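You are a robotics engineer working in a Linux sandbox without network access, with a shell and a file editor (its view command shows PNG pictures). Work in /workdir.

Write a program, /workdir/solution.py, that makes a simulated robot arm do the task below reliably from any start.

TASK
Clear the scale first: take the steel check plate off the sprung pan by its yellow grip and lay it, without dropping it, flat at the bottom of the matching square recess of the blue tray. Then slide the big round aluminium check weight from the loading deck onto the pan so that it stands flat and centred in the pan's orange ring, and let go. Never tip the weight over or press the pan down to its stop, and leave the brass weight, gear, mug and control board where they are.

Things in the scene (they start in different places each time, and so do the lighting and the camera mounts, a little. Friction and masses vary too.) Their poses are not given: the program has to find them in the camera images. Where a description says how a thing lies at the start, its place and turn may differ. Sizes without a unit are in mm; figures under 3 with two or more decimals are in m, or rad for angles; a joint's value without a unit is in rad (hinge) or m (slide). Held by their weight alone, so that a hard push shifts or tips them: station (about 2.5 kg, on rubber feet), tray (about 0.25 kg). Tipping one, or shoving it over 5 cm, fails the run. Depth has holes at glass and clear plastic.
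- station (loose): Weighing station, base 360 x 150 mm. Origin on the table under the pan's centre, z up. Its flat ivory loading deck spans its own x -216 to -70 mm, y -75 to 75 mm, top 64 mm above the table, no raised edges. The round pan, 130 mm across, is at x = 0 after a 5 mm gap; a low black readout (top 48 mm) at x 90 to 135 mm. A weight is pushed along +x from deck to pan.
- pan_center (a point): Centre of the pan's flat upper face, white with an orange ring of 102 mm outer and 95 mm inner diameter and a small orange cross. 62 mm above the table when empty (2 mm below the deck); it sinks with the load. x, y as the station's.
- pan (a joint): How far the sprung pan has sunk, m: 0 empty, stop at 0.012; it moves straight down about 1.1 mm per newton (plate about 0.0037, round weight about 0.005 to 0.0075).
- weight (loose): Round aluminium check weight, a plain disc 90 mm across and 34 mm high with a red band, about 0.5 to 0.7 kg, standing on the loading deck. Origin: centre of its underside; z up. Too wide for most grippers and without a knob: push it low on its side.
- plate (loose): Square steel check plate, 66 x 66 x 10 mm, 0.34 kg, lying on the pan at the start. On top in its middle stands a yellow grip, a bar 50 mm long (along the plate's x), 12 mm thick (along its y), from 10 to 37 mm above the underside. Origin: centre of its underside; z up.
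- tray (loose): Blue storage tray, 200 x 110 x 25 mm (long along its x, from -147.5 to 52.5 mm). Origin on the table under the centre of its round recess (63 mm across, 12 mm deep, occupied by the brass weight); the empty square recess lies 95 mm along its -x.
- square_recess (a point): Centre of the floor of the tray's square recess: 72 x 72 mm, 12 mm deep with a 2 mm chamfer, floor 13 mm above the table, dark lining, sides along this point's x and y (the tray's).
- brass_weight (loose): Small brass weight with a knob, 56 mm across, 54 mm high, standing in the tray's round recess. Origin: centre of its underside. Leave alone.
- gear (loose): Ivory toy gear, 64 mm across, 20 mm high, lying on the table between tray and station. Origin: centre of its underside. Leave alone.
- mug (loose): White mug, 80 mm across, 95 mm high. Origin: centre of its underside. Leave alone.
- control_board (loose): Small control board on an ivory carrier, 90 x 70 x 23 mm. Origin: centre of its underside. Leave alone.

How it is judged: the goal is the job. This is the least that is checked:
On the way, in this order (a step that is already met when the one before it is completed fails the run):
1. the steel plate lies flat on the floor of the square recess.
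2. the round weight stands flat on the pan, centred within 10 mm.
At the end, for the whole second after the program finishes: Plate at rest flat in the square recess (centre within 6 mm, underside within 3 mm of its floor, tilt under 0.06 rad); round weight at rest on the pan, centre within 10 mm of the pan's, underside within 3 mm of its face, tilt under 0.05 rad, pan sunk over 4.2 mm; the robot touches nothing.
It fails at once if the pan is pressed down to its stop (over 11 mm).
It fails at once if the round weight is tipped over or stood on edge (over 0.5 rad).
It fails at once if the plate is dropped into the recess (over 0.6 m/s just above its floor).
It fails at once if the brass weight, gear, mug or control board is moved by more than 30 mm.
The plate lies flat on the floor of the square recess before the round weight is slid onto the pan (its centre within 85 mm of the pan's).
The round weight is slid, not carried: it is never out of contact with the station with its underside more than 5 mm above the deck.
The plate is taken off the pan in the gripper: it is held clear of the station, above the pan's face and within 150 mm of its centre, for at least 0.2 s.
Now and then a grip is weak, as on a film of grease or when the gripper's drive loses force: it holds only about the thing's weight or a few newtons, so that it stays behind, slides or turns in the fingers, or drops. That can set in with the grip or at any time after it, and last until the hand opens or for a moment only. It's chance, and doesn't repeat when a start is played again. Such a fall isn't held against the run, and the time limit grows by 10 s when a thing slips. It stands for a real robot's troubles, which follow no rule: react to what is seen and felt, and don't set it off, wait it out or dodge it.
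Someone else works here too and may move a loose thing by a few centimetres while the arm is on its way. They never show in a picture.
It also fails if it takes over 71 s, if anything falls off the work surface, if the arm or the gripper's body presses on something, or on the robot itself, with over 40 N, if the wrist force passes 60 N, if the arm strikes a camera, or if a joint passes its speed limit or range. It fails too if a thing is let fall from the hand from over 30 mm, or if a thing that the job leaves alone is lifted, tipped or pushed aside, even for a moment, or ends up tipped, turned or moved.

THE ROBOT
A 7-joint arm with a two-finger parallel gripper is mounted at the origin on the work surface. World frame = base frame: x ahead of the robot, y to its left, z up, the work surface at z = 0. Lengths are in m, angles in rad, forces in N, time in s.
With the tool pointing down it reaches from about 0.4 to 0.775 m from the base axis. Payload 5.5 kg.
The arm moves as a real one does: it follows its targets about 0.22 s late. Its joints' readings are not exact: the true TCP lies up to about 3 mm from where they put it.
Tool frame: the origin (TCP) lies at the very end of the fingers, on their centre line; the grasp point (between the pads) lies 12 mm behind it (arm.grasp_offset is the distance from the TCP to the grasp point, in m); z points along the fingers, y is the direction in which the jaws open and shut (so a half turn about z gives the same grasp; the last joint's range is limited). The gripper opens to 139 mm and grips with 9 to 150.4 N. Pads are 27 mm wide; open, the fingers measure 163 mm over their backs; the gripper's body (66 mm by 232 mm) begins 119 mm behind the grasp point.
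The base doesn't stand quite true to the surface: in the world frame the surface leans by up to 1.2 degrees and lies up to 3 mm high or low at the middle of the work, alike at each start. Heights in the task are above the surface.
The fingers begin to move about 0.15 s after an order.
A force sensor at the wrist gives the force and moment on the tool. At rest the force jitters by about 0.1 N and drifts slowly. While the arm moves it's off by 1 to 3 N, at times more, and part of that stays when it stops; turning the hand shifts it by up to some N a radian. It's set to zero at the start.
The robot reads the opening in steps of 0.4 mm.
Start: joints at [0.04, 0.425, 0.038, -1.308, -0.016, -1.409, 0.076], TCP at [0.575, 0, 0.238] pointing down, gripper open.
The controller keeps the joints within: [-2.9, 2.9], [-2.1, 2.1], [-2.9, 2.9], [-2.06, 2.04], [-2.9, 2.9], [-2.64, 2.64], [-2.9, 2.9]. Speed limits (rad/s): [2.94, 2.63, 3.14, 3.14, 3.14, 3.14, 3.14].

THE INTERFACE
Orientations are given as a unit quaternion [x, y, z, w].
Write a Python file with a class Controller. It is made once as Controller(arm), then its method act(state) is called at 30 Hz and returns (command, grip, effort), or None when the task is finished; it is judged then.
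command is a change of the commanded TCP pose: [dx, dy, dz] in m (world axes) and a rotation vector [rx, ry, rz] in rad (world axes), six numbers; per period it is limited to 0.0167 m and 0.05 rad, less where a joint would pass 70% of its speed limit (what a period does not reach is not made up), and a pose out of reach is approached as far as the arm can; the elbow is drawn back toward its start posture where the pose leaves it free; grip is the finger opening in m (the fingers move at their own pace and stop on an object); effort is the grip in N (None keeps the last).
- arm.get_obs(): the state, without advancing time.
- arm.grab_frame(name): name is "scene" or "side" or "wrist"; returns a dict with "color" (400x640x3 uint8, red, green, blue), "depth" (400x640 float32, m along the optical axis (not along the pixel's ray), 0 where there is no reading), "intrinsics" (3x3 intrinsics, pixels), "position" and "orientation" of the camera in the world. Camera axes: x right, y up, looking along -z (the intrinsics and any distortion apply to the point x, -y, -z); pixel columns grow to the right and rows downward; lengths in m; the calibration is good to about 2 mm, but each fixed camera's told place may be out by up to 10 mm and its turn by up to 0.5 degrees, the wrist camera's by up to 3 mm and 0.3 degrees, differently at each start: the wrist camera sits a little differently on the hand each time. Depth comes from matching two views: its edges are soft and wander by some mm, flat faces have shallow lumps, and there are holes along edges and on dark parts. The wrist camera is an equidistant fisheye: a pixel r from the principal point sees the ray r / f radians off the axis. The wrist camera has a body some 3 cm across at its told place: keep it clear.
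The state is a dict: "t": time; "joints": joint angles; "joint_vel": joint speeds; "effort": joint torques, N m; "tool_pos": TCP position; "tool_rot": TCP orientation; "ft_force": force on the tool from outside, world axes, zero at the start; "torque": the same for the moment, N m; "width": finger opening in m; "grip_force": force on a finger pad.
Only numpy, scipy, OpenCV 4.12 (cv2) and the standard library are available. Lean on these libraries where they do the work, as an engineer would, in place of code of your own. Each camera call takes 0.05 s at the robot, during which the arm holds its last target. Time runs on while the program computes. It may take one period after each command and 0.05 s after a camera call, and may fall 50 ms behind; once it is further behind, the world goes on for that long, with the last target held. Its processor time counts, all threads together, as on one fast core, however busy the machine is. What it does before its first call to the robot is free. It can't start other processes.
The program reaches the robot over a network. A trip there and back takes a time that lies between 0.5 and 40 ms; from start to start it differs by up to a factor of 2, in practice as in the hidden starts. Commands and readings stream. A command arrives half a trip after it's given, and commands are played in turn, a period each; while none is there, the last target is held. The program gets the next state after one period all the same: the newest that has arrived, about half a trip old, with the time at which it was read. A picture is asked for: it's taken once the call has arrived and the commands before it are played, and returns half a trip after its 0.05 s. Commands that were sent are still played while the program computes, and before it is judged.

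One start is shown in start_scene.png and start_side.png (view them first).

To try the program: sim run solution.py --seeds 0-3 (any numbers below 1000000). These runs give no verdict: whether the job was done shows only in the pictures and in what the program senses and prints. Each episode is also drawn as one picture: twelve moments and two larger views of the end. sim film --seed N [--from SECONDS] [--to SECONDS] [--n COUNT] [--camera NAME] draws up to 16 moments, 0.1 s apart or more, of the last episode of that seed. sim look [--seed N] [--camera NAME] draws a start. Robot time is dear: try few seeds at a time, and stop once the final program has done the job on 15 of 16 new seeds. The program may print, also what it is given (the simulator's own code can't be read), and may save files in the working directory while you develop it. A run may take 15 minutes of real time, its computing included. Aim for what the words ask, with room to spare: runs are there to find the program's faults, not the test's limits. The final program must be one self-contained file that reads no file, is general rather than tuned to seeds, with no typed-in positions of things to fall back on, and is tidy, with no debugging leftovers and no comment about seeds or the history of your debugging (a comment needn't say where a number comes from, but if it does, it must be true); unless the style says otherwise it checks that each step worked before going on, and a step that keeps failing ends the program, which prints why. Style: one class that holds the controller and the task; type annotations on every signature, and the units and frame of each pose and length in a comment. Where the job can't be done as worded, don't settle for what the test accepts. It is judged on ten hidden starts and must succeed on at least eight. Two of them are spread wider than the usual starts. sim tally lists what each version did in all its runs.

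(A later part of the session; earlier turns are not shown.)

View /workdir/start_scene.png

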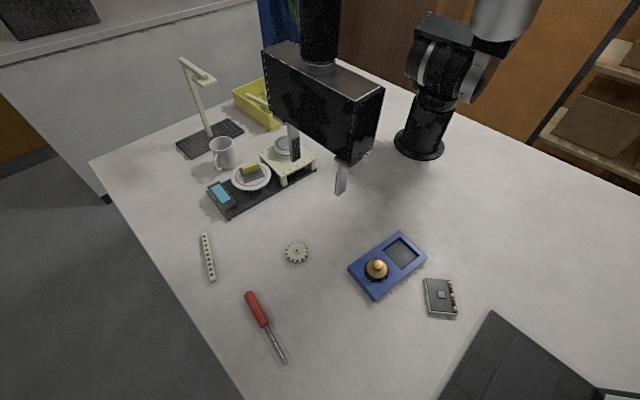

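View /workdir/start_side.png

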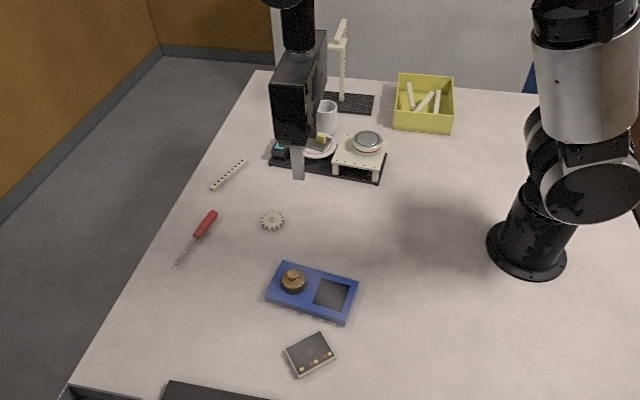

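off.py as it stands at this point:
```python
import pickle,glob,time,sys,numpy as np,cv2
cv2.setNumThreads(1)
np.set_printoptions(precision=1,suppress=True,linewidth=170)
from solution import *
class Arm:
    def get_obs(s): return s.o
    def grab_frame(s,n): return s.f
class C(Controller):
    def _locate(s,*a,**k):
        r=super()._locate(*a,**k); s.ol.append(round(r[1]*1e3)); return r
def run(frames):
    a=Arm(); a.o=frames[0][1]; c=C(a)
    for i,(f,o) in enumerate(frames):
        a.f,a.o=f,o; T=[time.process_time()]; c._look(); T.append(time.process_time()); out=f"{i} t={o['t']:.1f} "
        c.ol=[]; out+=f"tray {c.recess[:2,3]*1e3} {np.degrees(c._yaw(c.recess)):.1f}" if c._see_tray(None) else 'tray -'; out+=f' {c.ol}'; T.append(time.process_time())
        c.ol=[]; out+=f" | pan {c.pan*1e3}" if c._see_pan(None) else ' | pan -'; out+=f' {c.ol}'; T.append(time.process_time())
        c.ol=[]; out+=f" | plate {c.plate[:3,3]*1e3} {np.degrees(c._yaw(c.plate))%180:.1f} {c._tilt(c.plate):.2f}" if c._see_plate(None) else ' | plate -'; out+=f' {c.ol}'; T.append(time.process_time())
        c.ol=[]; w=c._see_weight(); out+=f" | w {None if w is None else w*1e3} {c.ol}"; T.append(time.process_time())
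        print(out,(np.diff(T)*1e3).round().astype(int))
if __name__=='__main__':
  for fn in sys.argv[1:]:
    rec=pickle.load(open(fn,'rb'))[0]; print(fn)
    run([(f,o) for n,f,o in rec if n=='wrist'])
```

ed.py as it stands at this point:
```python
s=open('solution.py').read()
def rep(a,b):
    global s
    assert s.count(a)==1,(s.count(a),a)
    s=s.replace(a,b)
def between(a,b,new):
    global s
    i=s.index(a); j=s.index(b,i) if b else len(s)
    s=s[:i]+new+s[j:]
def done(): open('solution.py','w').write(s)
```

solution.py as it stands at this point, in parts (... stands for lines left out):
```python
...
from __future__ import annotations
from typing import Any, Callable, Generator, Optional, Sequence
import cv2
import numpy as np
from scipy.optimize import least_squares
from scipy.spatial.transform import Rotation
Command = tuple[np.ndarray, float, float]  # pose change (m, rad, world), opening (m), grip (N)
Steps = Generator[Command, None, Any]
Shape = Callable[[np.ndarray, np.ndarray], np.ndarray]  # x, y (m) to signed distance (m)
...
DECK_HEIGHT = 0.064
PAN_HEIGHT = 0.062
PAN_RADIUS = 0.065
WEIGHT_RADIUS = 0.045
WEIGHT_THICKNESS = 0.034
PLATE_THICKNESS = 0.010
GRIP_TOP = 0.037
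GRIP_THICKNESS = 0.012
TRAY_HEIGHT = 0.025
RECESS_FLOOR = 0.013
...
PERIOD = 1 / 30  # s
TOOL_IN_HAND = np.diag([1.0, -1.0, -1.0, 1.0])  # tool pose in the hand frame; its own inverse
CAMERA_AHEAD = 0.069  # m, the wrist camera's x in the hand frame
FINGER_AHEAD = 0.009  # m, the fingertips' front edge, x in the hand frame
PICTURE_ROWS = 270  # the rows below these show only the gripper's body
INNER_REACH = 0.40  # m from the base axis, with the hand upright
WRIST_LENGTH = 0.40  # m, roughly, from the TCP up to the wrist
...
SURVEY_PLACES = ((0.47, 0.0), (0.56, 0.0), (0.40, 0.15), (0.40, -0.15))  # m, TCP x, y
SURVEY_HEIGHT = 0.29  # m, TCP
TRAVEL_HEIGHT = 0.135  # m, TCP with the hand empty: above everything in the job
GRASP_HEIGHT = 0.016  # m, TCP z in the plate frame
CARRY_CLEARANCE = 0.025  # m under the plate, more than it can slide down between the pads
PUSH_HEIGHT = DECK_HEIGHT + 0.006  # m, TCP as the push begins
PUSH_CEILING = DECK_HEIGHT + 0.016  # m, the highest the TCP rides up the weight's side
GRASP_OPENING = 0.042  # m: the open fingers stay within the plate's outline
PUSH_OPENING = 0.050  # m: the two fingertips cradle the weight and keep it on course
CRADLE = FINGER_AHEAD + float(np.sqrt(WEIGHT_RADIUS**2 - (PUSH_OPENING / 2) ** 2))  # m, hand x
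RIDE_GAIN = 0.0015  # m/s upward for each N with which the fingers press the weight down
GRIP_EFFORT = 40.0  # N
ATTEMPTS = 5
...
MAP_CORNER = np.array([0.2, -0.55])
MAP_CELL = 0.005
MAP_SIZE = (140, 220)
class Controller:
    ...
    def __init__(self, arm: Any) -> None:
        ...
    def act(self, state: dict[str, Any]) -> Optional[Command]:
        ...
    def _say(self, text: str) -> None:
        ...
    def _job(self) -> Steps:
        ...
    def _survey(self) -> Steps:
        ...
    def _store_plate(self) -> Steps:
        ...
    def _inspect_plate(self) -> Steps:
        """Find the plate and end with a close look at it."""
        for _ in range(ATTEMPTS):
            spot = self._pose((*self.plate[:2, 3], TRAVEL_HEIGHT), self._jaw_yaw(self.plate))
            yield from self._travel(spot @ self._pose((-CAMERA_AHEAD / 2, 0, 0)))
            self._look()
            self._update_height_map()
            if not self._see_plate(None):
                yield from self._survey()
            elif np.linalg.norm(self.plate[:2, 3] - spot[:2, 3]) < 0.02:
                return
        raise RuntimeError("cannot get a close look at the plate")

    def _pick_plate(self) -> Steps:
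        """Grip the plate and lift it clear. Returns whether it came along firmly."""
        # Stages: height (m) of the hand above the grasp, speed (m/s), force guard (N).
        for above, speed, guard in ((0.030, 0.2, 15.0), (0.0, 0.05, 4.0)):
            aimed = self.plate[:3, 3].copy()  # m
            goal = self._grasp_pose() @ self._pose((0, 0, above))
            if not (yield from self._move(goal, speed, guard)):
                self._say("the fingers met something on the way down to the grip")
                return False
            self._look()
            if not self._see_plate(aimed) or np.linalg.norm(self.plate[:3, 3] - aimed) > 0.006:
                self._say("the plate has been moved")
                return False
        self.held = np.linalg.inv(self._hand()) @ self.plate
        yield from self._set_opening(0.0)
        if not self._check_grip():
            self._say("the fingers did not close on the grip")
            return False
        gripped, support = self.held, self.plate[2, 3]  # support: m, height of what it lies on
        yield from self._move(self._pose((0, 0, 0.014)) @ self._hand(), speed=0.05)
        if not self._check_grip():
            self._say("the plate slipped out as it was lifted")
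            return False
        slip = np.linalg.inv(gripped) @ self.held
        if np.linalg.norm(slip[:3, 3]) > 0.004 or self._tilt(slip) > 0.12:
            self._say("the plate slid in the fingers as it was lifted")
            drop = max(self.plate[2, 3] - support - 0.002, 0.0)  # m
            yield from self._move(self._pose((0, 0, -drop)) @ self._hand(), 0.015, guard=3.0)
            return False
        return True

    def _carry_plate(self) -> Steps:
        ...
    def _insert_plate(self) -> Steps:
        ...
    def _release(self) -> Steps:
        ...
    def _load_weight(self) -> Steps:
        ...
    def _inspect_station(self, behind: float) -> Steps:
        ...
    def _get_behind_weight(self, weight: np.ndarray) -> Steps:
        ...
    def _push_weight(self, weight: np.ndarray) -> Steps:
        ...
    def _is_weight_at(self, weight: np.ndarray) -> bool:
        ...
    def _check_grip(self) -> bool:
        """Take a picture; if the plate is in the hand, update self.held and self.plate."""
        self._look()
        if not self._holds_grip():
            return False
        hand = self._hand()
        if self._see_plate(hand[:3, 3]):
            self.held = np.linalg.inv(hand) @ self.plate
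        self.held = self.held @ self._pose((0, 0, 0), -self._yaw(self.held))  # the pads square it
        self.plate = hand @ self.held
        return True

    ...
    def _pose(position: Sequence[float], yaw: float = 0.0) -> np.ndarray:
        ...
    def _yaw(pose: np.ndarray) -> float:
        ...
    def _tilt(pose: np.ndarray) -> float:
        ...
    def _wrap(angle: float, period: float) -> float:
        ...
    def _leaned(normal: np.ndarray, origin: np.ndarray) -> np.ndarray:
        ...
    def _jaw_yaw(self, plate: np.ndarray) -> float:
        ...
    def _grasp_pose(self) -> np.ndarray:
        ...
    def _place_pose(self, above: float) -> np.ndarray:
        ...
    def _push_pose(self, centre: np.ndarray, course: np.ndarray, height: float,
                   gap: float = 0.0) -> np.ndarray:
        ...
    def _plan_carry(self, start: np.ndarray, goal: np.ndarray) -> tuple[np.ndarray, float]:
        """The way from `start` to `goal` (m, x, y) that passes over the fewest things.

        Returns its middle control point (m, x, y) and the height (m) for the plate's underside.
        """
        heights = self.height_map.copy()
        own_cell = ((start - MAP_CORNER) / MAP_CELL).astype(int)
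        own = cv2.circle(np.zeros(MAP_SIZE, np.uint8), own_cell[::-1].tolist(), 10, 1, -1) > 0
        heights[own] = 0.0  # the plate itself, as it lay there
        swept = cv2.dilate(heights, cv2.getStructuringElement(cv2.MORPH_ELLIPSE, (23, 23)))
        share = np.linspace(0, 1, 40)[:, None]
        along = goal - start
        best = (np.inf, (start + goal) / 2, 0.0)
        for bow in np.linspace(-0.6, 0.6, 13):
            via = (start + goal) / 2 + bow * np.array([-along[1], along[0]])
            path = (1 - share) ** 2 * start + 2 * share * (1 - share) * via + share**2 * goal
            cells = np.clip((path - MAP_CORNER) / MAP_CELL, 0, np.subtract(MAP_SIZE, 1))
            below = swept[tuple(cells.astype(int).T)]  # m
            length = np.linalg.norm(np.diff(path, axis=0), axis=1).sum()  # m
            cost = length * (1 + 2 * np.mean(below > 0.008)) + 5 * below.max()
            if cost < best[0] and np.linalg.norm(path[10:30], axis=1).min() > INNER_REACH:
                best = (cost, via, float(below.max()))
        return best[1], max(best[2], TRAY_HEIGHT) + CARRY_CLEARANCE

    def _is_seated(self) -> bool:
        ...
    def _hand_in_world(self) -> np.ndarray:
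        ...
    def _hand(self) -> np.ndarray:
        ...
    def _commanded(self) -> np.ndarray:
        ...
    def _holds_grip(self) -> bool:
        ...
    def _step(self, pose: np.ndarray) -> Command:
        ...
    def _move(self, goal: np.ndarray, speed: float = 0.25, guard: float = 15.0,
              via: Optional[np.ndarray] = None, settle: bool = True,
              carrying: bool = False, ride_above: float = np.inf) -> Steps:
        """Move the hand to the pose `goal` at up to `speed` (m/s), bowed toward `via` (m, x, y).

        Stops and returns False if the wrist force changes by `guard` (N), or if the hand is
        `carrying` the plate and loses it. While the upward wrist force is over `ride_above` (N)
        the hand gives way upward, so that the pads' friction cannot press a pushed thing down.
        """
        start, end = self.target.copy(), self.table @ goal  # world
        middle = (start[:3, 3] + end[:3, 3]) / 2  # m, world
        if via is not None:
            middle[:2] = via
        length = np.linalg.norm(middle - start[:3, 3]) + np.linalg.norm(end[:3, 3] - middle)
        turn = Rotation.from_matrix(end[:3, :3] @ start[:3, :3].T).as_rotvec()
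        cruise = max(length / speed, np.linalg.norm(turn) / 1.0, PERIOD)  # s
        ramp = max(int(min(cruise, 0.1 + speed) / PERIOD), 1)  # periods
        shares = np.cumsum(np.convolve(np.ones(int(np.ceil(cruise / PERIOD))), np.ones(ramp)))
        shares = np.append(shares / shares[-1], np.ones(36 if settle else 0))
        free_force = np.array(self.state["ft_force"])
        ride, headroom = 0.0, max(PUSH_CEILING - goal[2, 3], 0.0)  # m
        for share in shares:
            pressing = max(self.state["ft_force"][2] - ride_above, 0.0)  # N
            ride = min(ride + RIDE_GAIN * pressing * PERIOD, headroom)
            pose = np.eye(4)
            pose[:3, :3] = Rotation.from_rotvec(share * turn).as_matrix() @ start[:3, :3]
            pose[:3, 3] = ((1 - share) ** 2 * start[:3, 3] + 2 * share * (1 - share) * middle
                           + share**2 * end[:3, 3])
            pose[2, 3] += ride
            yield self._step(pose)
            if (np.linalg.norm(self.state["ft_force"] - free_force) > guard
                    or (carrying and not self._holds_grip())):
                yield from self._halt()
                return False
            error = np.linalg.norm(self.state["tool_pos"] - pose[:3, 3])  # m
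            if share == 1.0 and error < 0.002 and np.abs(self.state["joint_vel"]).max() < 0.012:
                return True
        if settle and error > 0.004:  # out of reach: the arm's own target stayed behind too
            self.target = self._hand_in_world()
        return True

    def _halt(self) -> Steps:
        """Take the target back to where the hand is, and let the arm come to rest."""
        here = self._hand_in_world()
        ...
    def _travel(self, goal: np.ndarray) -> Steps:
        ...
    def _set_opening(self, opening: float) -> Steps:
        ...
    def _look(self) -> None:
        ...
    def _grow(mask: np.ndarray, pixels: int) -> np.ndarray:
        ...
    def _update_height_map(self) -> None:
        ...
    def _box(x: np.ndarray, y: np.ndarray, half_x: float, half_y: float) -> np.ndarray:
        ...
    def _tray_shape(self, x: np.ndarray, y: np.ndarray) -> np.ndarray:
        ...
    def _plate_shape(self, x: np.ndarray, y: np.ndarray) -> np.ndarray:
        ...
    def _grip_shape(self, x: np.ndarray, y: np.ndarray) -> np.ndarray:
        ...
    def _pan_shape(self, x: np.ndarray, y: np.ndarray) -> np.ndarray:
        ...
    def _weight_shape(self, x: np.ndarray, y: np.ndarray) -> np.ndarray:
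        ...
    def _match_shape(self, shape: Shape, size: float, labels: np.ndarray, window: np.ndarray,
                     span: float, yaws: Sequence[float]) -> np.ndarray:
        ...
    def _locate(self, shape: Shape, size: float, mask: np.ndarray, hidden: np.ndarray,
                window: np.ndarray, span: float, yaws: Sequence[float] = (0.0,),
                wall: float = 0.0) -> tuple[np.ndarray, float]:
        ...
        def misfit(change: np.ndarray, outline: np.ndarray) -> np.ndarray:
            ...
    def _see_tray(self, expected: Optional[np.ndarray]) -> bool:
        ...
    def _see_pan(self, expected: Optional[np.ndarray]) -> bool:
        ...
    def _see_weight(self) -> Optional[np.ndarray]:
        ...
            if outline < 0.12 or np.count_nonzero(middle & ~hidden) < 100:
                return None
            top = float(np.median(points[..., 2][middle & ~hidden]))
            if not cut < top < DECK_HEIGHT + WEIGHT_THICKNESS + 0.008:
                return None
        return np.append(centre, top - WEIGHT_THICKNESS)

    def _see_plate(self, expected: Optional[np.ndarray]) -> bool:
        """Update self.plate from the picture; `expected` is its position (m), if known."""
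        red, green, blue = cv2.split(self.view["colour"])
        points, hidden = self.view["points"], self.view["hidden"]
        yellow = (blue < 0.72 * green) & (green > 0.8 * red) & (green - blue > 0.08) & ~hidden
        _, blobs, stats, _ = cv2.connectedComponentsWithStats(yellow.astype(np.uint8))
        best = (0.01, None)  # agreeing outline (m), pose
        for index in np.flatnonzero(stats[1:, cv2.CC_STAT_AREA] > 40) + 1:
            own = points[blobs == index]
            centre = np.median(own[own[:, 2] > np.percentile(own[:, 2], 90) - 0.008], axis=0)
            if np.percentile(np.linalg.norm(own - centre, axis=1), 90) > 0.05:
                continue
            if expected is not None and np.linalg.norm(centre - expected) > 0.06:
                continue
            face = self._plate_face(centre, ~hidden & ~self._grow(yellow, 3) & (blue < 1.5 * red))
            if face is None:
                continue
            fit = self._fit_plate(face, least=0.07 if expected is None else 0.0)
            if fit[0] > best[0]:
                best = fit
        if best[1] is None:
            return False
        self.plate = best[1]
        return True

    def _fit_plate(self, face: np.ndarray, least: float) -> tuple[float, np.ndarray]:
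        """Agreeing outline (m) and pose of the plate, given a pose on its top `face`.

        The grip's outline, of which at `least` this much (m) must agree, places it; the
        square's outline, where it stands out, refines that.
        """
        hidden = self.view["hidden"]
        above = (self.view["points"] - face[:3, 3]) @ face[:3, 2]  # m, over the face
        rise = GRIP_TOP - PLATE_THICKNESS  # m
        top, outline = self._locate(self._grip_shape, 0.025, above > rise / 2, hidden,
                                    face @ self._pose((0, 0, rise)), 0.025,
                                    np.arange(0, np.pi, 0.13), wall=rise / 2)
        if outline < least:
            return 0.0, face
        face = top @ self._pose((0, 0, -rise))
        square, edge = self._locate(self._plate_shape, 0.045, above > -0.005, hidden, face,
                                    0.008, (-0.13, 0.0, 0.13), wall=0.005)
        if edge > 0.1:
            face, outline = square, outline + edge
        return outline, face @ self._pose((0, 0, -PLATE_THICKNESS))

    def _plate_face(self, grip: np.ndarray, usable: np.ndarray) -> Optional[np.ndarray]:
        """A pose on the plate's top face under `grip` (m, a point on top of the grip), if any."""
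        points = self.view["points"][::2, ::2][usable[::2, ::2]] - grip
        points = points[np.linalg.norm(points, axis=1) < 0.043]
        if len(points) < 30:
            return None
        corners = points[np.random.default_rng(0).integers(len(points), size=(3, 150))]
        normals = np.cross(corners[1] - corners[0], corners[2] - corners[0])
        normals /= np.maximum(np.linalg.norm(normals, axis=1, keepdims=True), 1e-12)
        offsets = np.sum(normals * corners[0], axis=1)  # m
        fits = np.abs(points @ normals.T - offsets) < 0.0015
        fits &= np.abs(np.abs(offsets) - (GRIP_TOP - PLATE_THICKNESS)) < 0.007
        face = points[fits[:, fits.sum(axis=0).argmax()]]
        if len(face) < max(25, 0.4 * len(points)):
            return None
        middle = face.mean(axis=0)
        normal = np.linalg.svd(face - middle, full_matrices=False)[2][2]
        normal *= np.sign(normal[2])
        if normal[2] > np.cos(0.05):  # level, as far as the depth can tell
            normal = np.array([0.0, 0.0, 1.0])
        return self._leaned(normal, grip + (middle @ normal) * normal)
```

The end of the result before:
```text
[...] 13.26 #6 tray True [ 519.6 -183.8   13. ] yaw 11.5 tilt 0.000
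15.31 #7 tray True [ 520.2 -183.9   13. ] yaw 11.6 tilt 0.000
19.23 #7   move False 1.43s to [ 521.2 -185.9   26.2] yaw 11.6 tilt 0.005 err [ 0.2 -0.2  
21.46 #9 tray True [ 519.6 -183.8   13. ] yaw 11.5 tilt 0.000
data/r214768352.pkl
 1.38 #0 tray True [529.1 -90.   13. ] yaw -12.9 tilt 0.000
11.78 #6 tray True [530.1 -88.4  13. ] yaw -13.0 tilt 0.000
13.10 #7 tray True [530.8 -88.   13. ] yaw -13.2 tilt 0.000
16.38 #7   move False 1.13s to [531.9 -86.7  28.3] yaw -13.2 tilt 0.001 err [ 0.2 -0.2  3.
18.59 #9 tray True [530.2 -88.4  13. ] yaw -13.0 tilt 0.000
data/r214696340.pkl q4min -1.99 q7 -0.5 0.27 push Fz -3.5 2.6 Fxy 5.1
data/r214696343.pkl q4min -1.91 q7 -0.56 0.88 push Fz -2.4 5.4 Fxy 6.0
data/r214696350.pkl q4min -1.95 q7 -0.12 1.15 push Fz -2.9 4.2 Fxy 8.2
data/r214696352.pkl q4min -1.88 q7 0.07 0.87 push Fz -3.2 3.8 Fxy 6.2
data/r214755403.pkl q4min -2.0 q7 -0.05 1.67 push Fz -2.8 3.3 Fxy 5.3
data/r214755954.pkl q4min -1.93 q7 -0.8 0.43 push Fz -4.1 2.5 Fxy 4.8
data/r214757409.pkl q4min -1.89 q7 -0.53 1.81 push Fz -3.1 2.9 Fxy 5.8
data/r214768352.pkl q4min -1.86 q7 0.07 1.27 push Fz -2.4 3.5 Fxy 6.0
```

```bash
cd /workdir; cat > dbg2.py <<'E'
from off import *
ims=[]
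class D(Controller):
    def _plate_face(s,grip,usable):
        r=super()._plate_face(grip,usable)
        im=(s.view['colour'][...,::-1]*150).clip(0,255).astype(np.uint8); im[s.view['hidden'],2]=255
        P=s.view['points']; m=usable&(np.linalg.norm(P-grip,axis=2)<0.043); im[m]=(0,255,0)
        if r is not None: im[m&(abs((P-r[:3,3])@r[:3,2])<0.0015)]=(255,0,0)
        print('  grip in hand',(np.linalg.inv(s._hand())@np.append(grip,1))[:3]*1e3,m.sum()//4,None if r is None else round(s._tilt(r),3))
        ims.append(im[130:,230:380]); return r
for a in sys.argv[1:]:
    fn,idx=a.split(':'); rec=pickle.load(open(fn,'rb'))[0]
    for i in map(int,idx.split(',')):
        A=Arm(); A.f,A.o=rec[i][1:]; c=D(A); c._look(); ims.append(A.f['color'][130:270,230:380,::-1]); print(a,i); print(c._see_plate(c._hand()[:3,3]))
while len(ims)%4: ims.append(ims[0]*0)
cv2.imwrite('m.png',cv2.resize(np.vstack([np.hstack(ims[i:i+4]) for i in range(0,len(ims),4)]),None,fx=3,fy=3,interpolation=0))
E
python3 dbg2.py data/r214696340.pkl:4,9 data/r214696350.pkl:6,7 data/r214755954.pkl:6 data/r214757409.pkl:6
```

View /workdir/m.png

```text
data/r214696340.pkl:4,9 4
  grip in hand [ 3.1  3.3 32.3] 40 0.239
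True
data/r214696340.pkl:4,9 9
  grip in hand [ 4.7  2.9 35. ] 1 None
False
data/r214696350.pkl:6,7 6
  grip in hand [ 2.5  4.3 40.1] 0 None
False
data/r214696350.pkl:6,7 7
  grip in hand [ 2.4  4.6 35.4] 9 None
False
data/r214755954.pkl:6 6
False
data/r214757409.pkl:6 6
  grip in hand [ 5.5  1.9 20.8] 518 0.0
True
```

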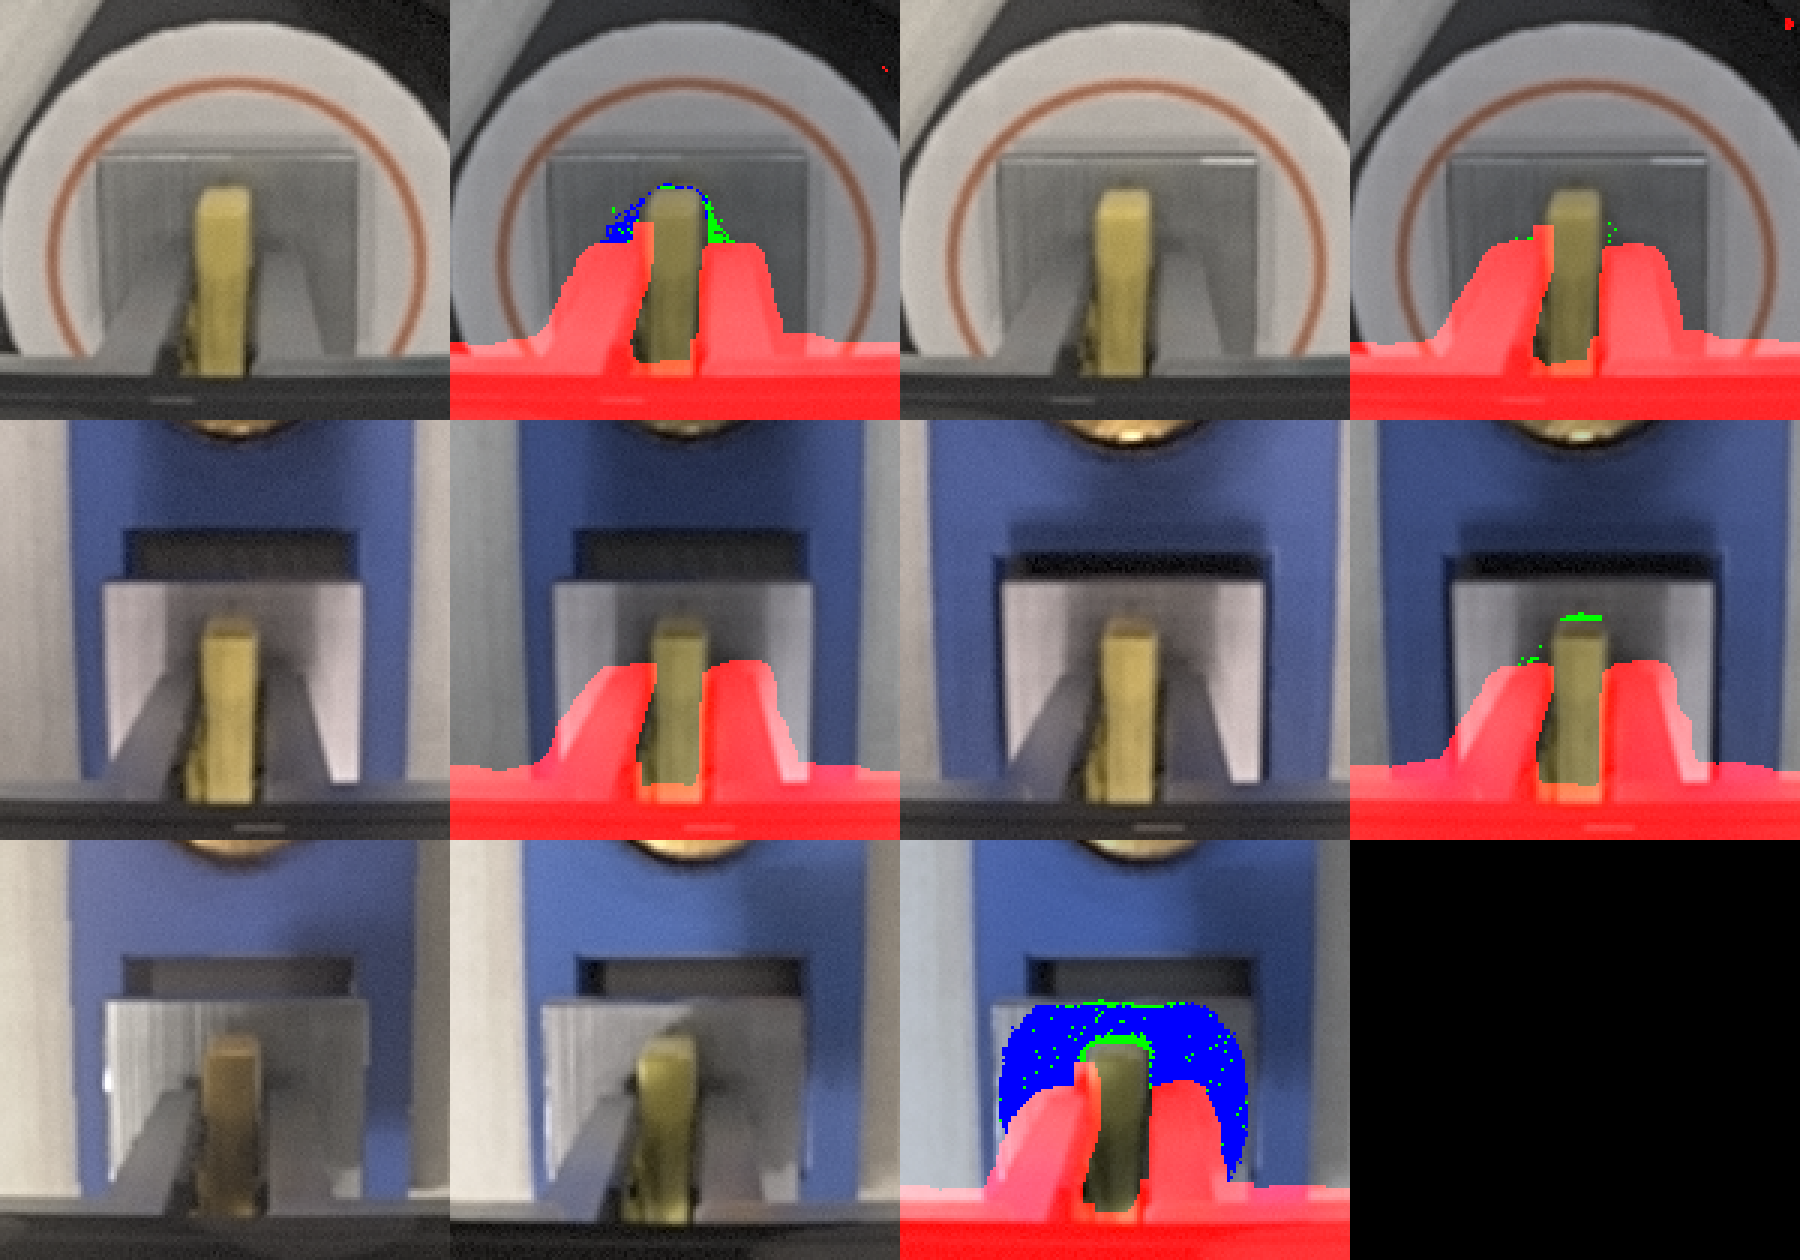

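```bash
cd /workdir; python3 - <<'E'
from ed import *
between("    def _see_plate","    def _plate_face",'''    def _see_plate(self, expected: Optional[np.ndarray]) -> bool:
        """Update self.plate from the picture; `expected` is its pose, if known to a few mm."""
        red, green, blue = cv2.split(self.view["colour"])
        points, visible = self.view["points"], ~self.view["hidden"]
        grips = []  # m, for each candidate the points on top of its grip
        if expected is None:
            yellow = (blue < 0.75 * green) & (green > 0.75 * red) & (green - blue > 0.08) & visible
            _, blobs, stats, _ = cv2.connectedComponentsWithStats(yellow.astype(np.uint8))
            for index in np.flatnonzero(stats[1:, cv2.CC_STAT_AREA] > 40) + 1:
                blob = points[blobs == index]
                if np.percentile(np.linalg.norm(blob - blob.mean(axis=0), axis=1), 90) < 0.045:
                    grips.append(blob[blob[:, 2] > np.percentile(blob[:, 2], 90) - 0.008])
        else:  # under the hand, shadows and reflections make the colour unreliable
            x, y, z = cv2.split(cv2.transform(points, np.linalg.inv(expected)[:3]))
            column = (self._box(x, y, 0.022, 0.003) < 0) & (z > 0.012) & (z < GRIP_TOP + 0.01)
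            grips.append(points[column & visible])
        best = (0.01, None)  # agreeing outline (m), pose
        for grip in grips:
            if len(grip) >= 10:
                face = self._plate_face(np.median(grip, axis=0), visible & (blue < 1.5 * red))
                fit = (0.0, None) if face is None else self._fit_plate(face)
                if fit[0] > best[0]:
                    best = fit
        if best[1] is None:
            return False
        self.plate = best[1]
        return True

    def _fit_plate(self, face: np.ndarray) -> tuple[float, np.ndarray]:
        """Agreeing outline (m) and pose of the plate, given a pose on its top `face`.

        The grip's outline places it; the square's, where it stands out, refines that.
        """
        hidden = self.view["hidden"]
        above = (self.view["points"] - face[:3, 3]) @ face[:3, 2]  # m, over the face
        rise = GRIP_TOP - PLATE_THICKNESS  # m
        top, outline = self._locate(self._grip_shape, 0.025, above > rise / 2, hidden,
                                    face @ self._pose((0, 0, rise)), 0.025,
                                    np.arange(0, np.pi, 0.13), wall=rise / 2)
        if outline < 0.06 and not self._holds_grip():  # closed fingers hide most of the grip
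            return 0.0, face
        face = top @ self._pose((0, 0, -rise))
        square, edge = self._locate(self._plate_shape, 0.045, above > -0.005, hidden, face,
                                    0.008, (-0.13, 0.0, 0.13), wall=0.005)
        if edge > 0.1:
            face, outline = square, outline + edge
        return outline, face @ self._pose((0, 0, -PLATE_THICKNESS))

''')
rep('''        points = points[np.linalg.norm(points, axis=1) < 0.043]
        if len(points) < 30:''','''        distance = np.linalg.norm(points, axis=1)  # m
        points = points[(distance > 0.025) & (distance < 0.043)]
        if len(points) < 60:''')
rep("len(face) < max(25, 0.4 * len(points))","len(face) < max(50, 0.4 * len(points))")
rep('''            aimed = self.plate[:3, 3].copy()  # m
''','''            aimed = self.plate  # pose
''')
rep("if not self._see_plate(aimed) or np.linalg.norm(self.plate[:3, 3] - aimed) > 0.006:","if not self._see_plate(aimed) or np.linalg.norm((self.plate - aimed)[:3, 3]) > 0.006:")
rep("self._see_plate(hand[:3, 3])","self._see_plate(hand @ self.held)")
rep("if not self._see_plate(None):\n                yield from self._survey()","if not (self._see_plate(None) or self._see_plate(self.plate)):\n                yield from self._survey()")
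rep('''            cost = length * (1 + 2 * np.mean(below > 0.008)) + 5 * below.max()
            if cost < best[0] and np.linalg.norm(path[10:30], axis=1).min() > INNER_REACH:''','''            too_close = max(INNER_REACH + 0.02 - np.linalg.norm(path, axis=1).min(), 0.0)  # m
            cost = length * (1 + 2 * np.mean(below > 0.008)) + 5 * below.max() + 50 * too_close
            if cost < best[0]:''')
between('''            error = np.linalg.norm(self.state["tool_pos"]''','''    def _halt''','''            error = np.linalg.norm(self.state["tool_pos"] - pose[:3, 3])  # m
            twist = np.abs(self._hand_in_world() - pose)[:3, :3].max()  # rad
            resting = np.abs(self.state["joint_vel"]).max() < 0.012
            if share == 1.0 and twist < 0.004 and error < (0.002 if resting else 0.0008):
                return True
        if settle:  # out of reach: the arm's own target has stayed behind too
            self.target = self._hand_in_world()
        return True

''')
done()
E
cat > chk.py <<'E'
from off import *
import re
# replay every recorded plate look with the logged pose as the expectation
for fn in sorted(glob.glob('data/r*')):
    rec,log,txt=pickle.load(open(fn,'rb')); A=Arm(); A.o=rec[0][2]; c=C(A); print(fn); last=None; held=c._pose((0,0,-0.016))
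    n=max(int(re.search(r'#(\d+) plate',t).group(1)) for t in txt if re.search(r'#\d+ plate',t))
    for i in range(n+1):
        A.f,A.o=rec[i][1:]; c._look(); c.ol=[]; h=c._holds_grip(); out=''
        if h: r=c._see_plate(c._hand()@held); H=np.linalg.inv(c._hand())@c.plate; held=H if r else held; print('  ',i,'held',r,H[:3,3]*1e3,round(c._tilt(H),3),c.ol)
        else:
            r=c._see_plate(None); ol=c.ol; c.ol=[]; p=c.plate[:3,3]*1e3; r2=c._see_plate(c.plate)
            x,y,z=cv2.split(cv2.transform(c.view['points'],np.linalg.inv(c.plate)[:3])); m=(abs(x)<0.022)&(abs(y)<0.003)&(z>0.03)&~c.view['hidden']; k=np.median(c.view['colour'][m],axis=0)
            print('  ',i,r,p,ol,r2,c.plate[:3,3]*1e3,c.ol,'b/g %.2f g/r %.2f g-b %.2f'%(k[2]/k[1],k[1]/k[0],k[1]-k[2]))
E
OMP_NUM_THREADS=1 python3 chk.py
```

```text
data/r214696340.pkl
   0 True [558.1 -62.4  58.3] [105, 235, 51] True [558.1 -62.4  58.5] [104, 234] b/g 0.62 g/r 0.92 g-b 0.36
   1 True [559.4 -63.5  58.5] [115, 257] True [559.4 -63.5  58.6] [115, 257] b/g 0.59 g/r 0.92 g-b 0.37
   2 True [558.4 -63.3  58.7] [46, 96, 121] True [558.4 -63.3  58.7] [96, 121] b/g 0.59 g/r 0.91 g-b 0.35
   3 True [558.9 -63.3  58.6] [38, 78, 104] True [558.9 -63.3  58.6] [78, 104] b/g 0.59 g/r 0.91 g-b 0.35
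   4 held True [  0.8   0.6 -16.4] 0.001 [26, 142]
   5 held True [  1.3   0.6 -16.5] 0.0 [24, 139]
   6 True [558.8 -62.6  58.7] [40, 117, 252] True [558.8 -62.6  58.6] [117, 252] b/g 0.59 g/r 0.92 g-b 0.37
   7 True [558.6 -63.2  58.6] [36, 99, 119] True [558.7 -63.2  58.6] [99, 119] b/g 0.59 g/r 0.91 g-b 0.35
   8 True [559.  -62.8  58.6] [45, 77, 106] True [559.  -62.8  58.6] [77, 106] b/g 0.59 g/r 0.92 g-b 0.35
   9 held True [  0.3   0.5 -16.3] 0.0 [24, 140]
   10 held True [  0.6   0.6 -16.4] 0.0 [21, 138]
   11 held True [  1.5   0.6 -16.1] 0.001 [23, 141]
   12 held True [  0.8   0.6 -16.1] 0.002 [26, 138]
   13 held True [  1.4   0.6 -16.3] 0.002 [24, 287]
   14 True [443.5 178.5  13.2] [43, 117, 294] True [443.4 178.4  13.3] [117, 298] b/g 0.60 g/r 0.92 g-b 0.36
data/r214696343.pkl
   0 True [ 569.9 -250.2   58.7] [50, 103, 228, 34] True [ 569.9 -250.3   58.6] [103, 229] b/g 0.63 g/r 0.88 g-b 0.23
   1 True [ 572.6 -251.6   58.6] [113, 250] True [ 572.6 -251.6   58.5] [113, 250] b/g 0.61 g/r 0.88 g-b 0.32
   2 True [ 572.9 -251.2   58.6] [85, 113] True [ 572.8 -251.2   58.6] [85, 114] b/g 0.60 g/r 0.86 g-b 0.20
   3 True [ 573.5 -251.4   58.5] [67, 97, 0] True [ 573.6 -251.4   58.5] [67, 97] b/g 0.59 g/r 0.85 g-b 0.19
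   4 held True [ -0.6  -1.1 -16.4] 0.0 [23, 130]
   5 held True [ -0.8  -0.8 -16.6] 0.001 [22, 129]
   6 held True [ -0.7  -1.1 -16.3] 0.0 [21, 135]
   7 held True [ -0.7  -0.8 -16.2] 0.001 [20, 128]
   8 held True [  3.   -4.2 -16.2] 0.002 [21, 201]
   9 True [544.9 279.3  13.3] [47, 114, 445] True [544.8 279.3  13.2] [114, 442] b/g 0.62 g/r 0.90 g-b 0.36
data/r214696350.pkl
   0 True [579.4 235.7  59. ] [94, 195, 54] True [579.4 235.6  59. ] [95, 193] b/g 0.61 g/r 0.91 g-b 0.35
   1 True [578.8 238.9  58.6] [44, 118, 256] True [578.8 238.9  58.6] [118, 256] b/g 0.58 g/r 0.91 g-b 0.31
   2 True [579.5 238.5  58.6] [39, 102, 137] True [579.5 238.5  58.6] [102, 137] b/g 0.60 g/r 0.91 g-b 0.31
   3 True [579.6 238.8  58.6] [78, 105] True [579.6 238.8  58.6] [78, 105] b/g 0.59 g/r 0.91 g-b 0.31
   4 held True [ -0.5  -1.  -16.2] 0.0 [20, 139]
   5 held True [ -0.4  -0.6 -16.3] 0.0 [26, 136]
   6 held True [ -0.   -0.6 -16.3] 0.001 [26, 134]
   7 held True [ -0.2  -0.6 -16. ] 0.001 [25, 136]
   8 held True [  0.3  -0.8 -16.2] 0.001 [24, 276]
   9 True [ 443.6 -108.3   12.9] [45, 113, 406] True [ 443.6 -108.3   12.9] [113, 411] b/g 0.60 g/r 0.92 g-b 0.41
data/r214696352.pkl
   0 True [647.5 133.1  58.9] [101, 217, 51] True [647.5 133.1  59. ] [100, 221] b/g 0.63 g/r 0.92 g-b 0.34
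   1 True [648.4 134.5  58.6] [44, 117, 258] True [648.4 134.5  58.6] [117, 258] b/g 0.62 g/r 0.91 g-b 0.29
   2 True [649.4 134.   58.6] [39, 91, 117] True [649.4 134.   58.6] [91, 117] b/g 0.61 g/r 0.91 g-b 0.34
   3 True [649.8 134.   58.6] [38, 69, 99] True [649.8 134.   58.7] [68, 99] b/g 0.61 g/r 0.92 g-b 0.32
   4 held True [ -0.7  -0.1 -16.4] 0.0 [23, 137]
   5 held True [ -0.4   0.1 -16.4] 0.001 [25, 131]
   6 held True [  0.6  -0.1 -16.3] 0.0 [19, 131]
   7 held True [ -0.4   0.2 -16.1] 0.0 [21, 132]
   8 held True [  0.4   0.5 -16.4] 0.001 [20, 269]
   9 True [474.8 -44.2  12.9] [42, 112, 299] True [474.8 -44.2  12.9] [112, 299] b/g 0.63 g/r 0.92 g-b 0.34
data/r214755403.pkl
   0 True [567.  174.3  58.8] [52, 105, 212] True [567.  174.2  59. ] [104, 209] b/g 0.62 g/r 0.94 g-b 0.36
   1 True [568.8 177.6  58.9] [116, 258] True [568.8 177.6  59. ] [116, 258] b/g 0.59 g/r 0.94 g-b 0.38
   2 True [568.6 177.1  59. ] [101, 121] True [568.6 177.1  59. ] [101, 121] b/g 0.59 g/r 0.94 g-b 0.37
   3 True [568.9 177.7  58.9] [80, 102] True [568.9 177.7  58.9] [80, 102] b/g 0.58 g/r 0.94 g-b 0.38
   4 held True [ -0.6   0.5 -16.1] 0.0 [23, 142]
   5 held True [ -0.3   1.  -16.2] 0.001 [22, 139]
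   6 held True [ -0.4   0.3 -16.2] 0.003 [22, 134]
   7 held True [ -0.7   0.7 -16. ] 0.002 [22, 138]
   8 held True [ -0.9   0.4 -16.1] 0.001 [23, 187]
   9 True [ 571.1 -116.7   13.1] [51, 115, 403, 11] True [ 571.1 -116.7   13.1] [115, 411] b/g 0.60 g/r 0.95 g-b 0.39
data/r214755954.pkl
   0 True [ 560.6 -221.5   58.8] [96, 204] True [ 560.6 -221.4   58.9] [95, 200] b/g 0.74 g/r 0.89 g-b 0.18
   1 True [ 560.9 -218.5   58.9] [115, 255] True [ 560.9 -218.5   59. ] [115, 254] b/g 0.72 g/r 0.88 g-b 0.19
   2 True [ 560.8 -218.8   58.9] [98, 116] True [ 560.8 -218.8   58.9] [98, 116] b/g 0.67 g/r 0.88 g-b 0.29
   3 True [ 560.7 -217.9   58.9] [76, 98] True [ 560.7 -217.9   58.8] [76, 98] b/g 0.65 g/r 0.88 g-b 0.30
   4 held True [ -0.2  -1.8 -15.5] 0.001 [20, 144]
   5 held True [  0.4  -1.6 -15.6] 0.001 [19, 140]
   6 held True [  0.8  -1.8 -15.7] 0.003 [20, 138]
   7 held True [  0.2  -1.4 -15.5] 0.001 [20, 137]
   8 held True [ -1.2  -1.7 -15.5] 0.001 [21, 279]
   9 True [589.1 204.6  13. ] [41, 120, 436] True [589.1 204.7  13. ] [120, 432] b/g 0.67 g/r 0.88 g-b 0.31
data/r214757409.pkl
   0 True [615.1  83.5  58.2] [114, 241, 51] True [615.1  83.5  58.3] [113, 242] b/g 0.61 g/r 1.00 g-b 0.44
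   1 True [621.1  84.7  58.3] [118, 259] True [621.1  84.7  58.3] [118, 259] b/g 0.58 g/r 0.97 g-b 0.37
   2 True [621.7  83.9  58.2] [103, 129] True [621.7  83.8  58.3] [103, 129] b/g 0.58 g/r 0.98 g-b 0.31
   3 True [622.   83.8  58.1] [78, 101] True [622.   83.8  58.1] [78, 101] b/g 0.58 g/r 0.98 g-b 0.30
   4 held True [ -0.6   1.9 -16.3] 0.0 [24, 142]
   5 held True [ -0.6   2.  -16.3] 0.0 [25, 136]
   6 held True [ -0.5   2.1 -16.3] 0.004 [25, 133]
   7 held True [ -0.6   2.3 -16.2] 0.005 [25, 136]
   8 held True [ -0.4   2.2 -16.3] 0.006 [25, 284]
   9 True [ 520.3 -183.9   12.7] [48, 119, 403] True [ 520.3 -183.9   12.8] [119, 402] b/g 0.60 g/r 1.00 g-b 0.46
data/r214768352.pkl
   0 True [507.6 254.9  58.7] [50, 102, 209] True [507.5 255.   58.6] [104, 210] b/g 0.62 g/r 0.98 g-b 0.38
   1 True [507.4 256.7  58.8] [117, 253] True [507.4 256.7  58.8] [117, 253] b/g 0.59 g/r 0.96 g-b 0.28
   2 True [507.6 256.7  58.8] [111, 156] True [507.6 256.7  58.8] [111, 156] b/g 0.60 g/r 0.97 g-b 0.37
   3 True [507.6 256.8  58.8] [26, 82, 105] True [507.6 256.8  58.8] [82, 105] b/g 0.59 g/r 0.97 g-b 0.37
   4 held True [ -0.2  -1.4 -16.1] 0.0 [22, 148]
   5 held True [ -1.1  -1.7 -18.7] 0.001 [26, 144]
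   6 held True [ -1.1  -1.5 -18.5] 0.002 [28, 143]
   7 held True [ -0.7  -1.5 -18.3] 0.001 [29, 144]
   8 held True [ -1.4  -1.3 -18.3] 0.001 [22, 300]
   9 True [530.3 -88.5  13.2] [44, 116, 427] True [530.3 -88.5  13.3] [116, 427] b/g 0.60 g/r 0.97 g-b 0.40
```

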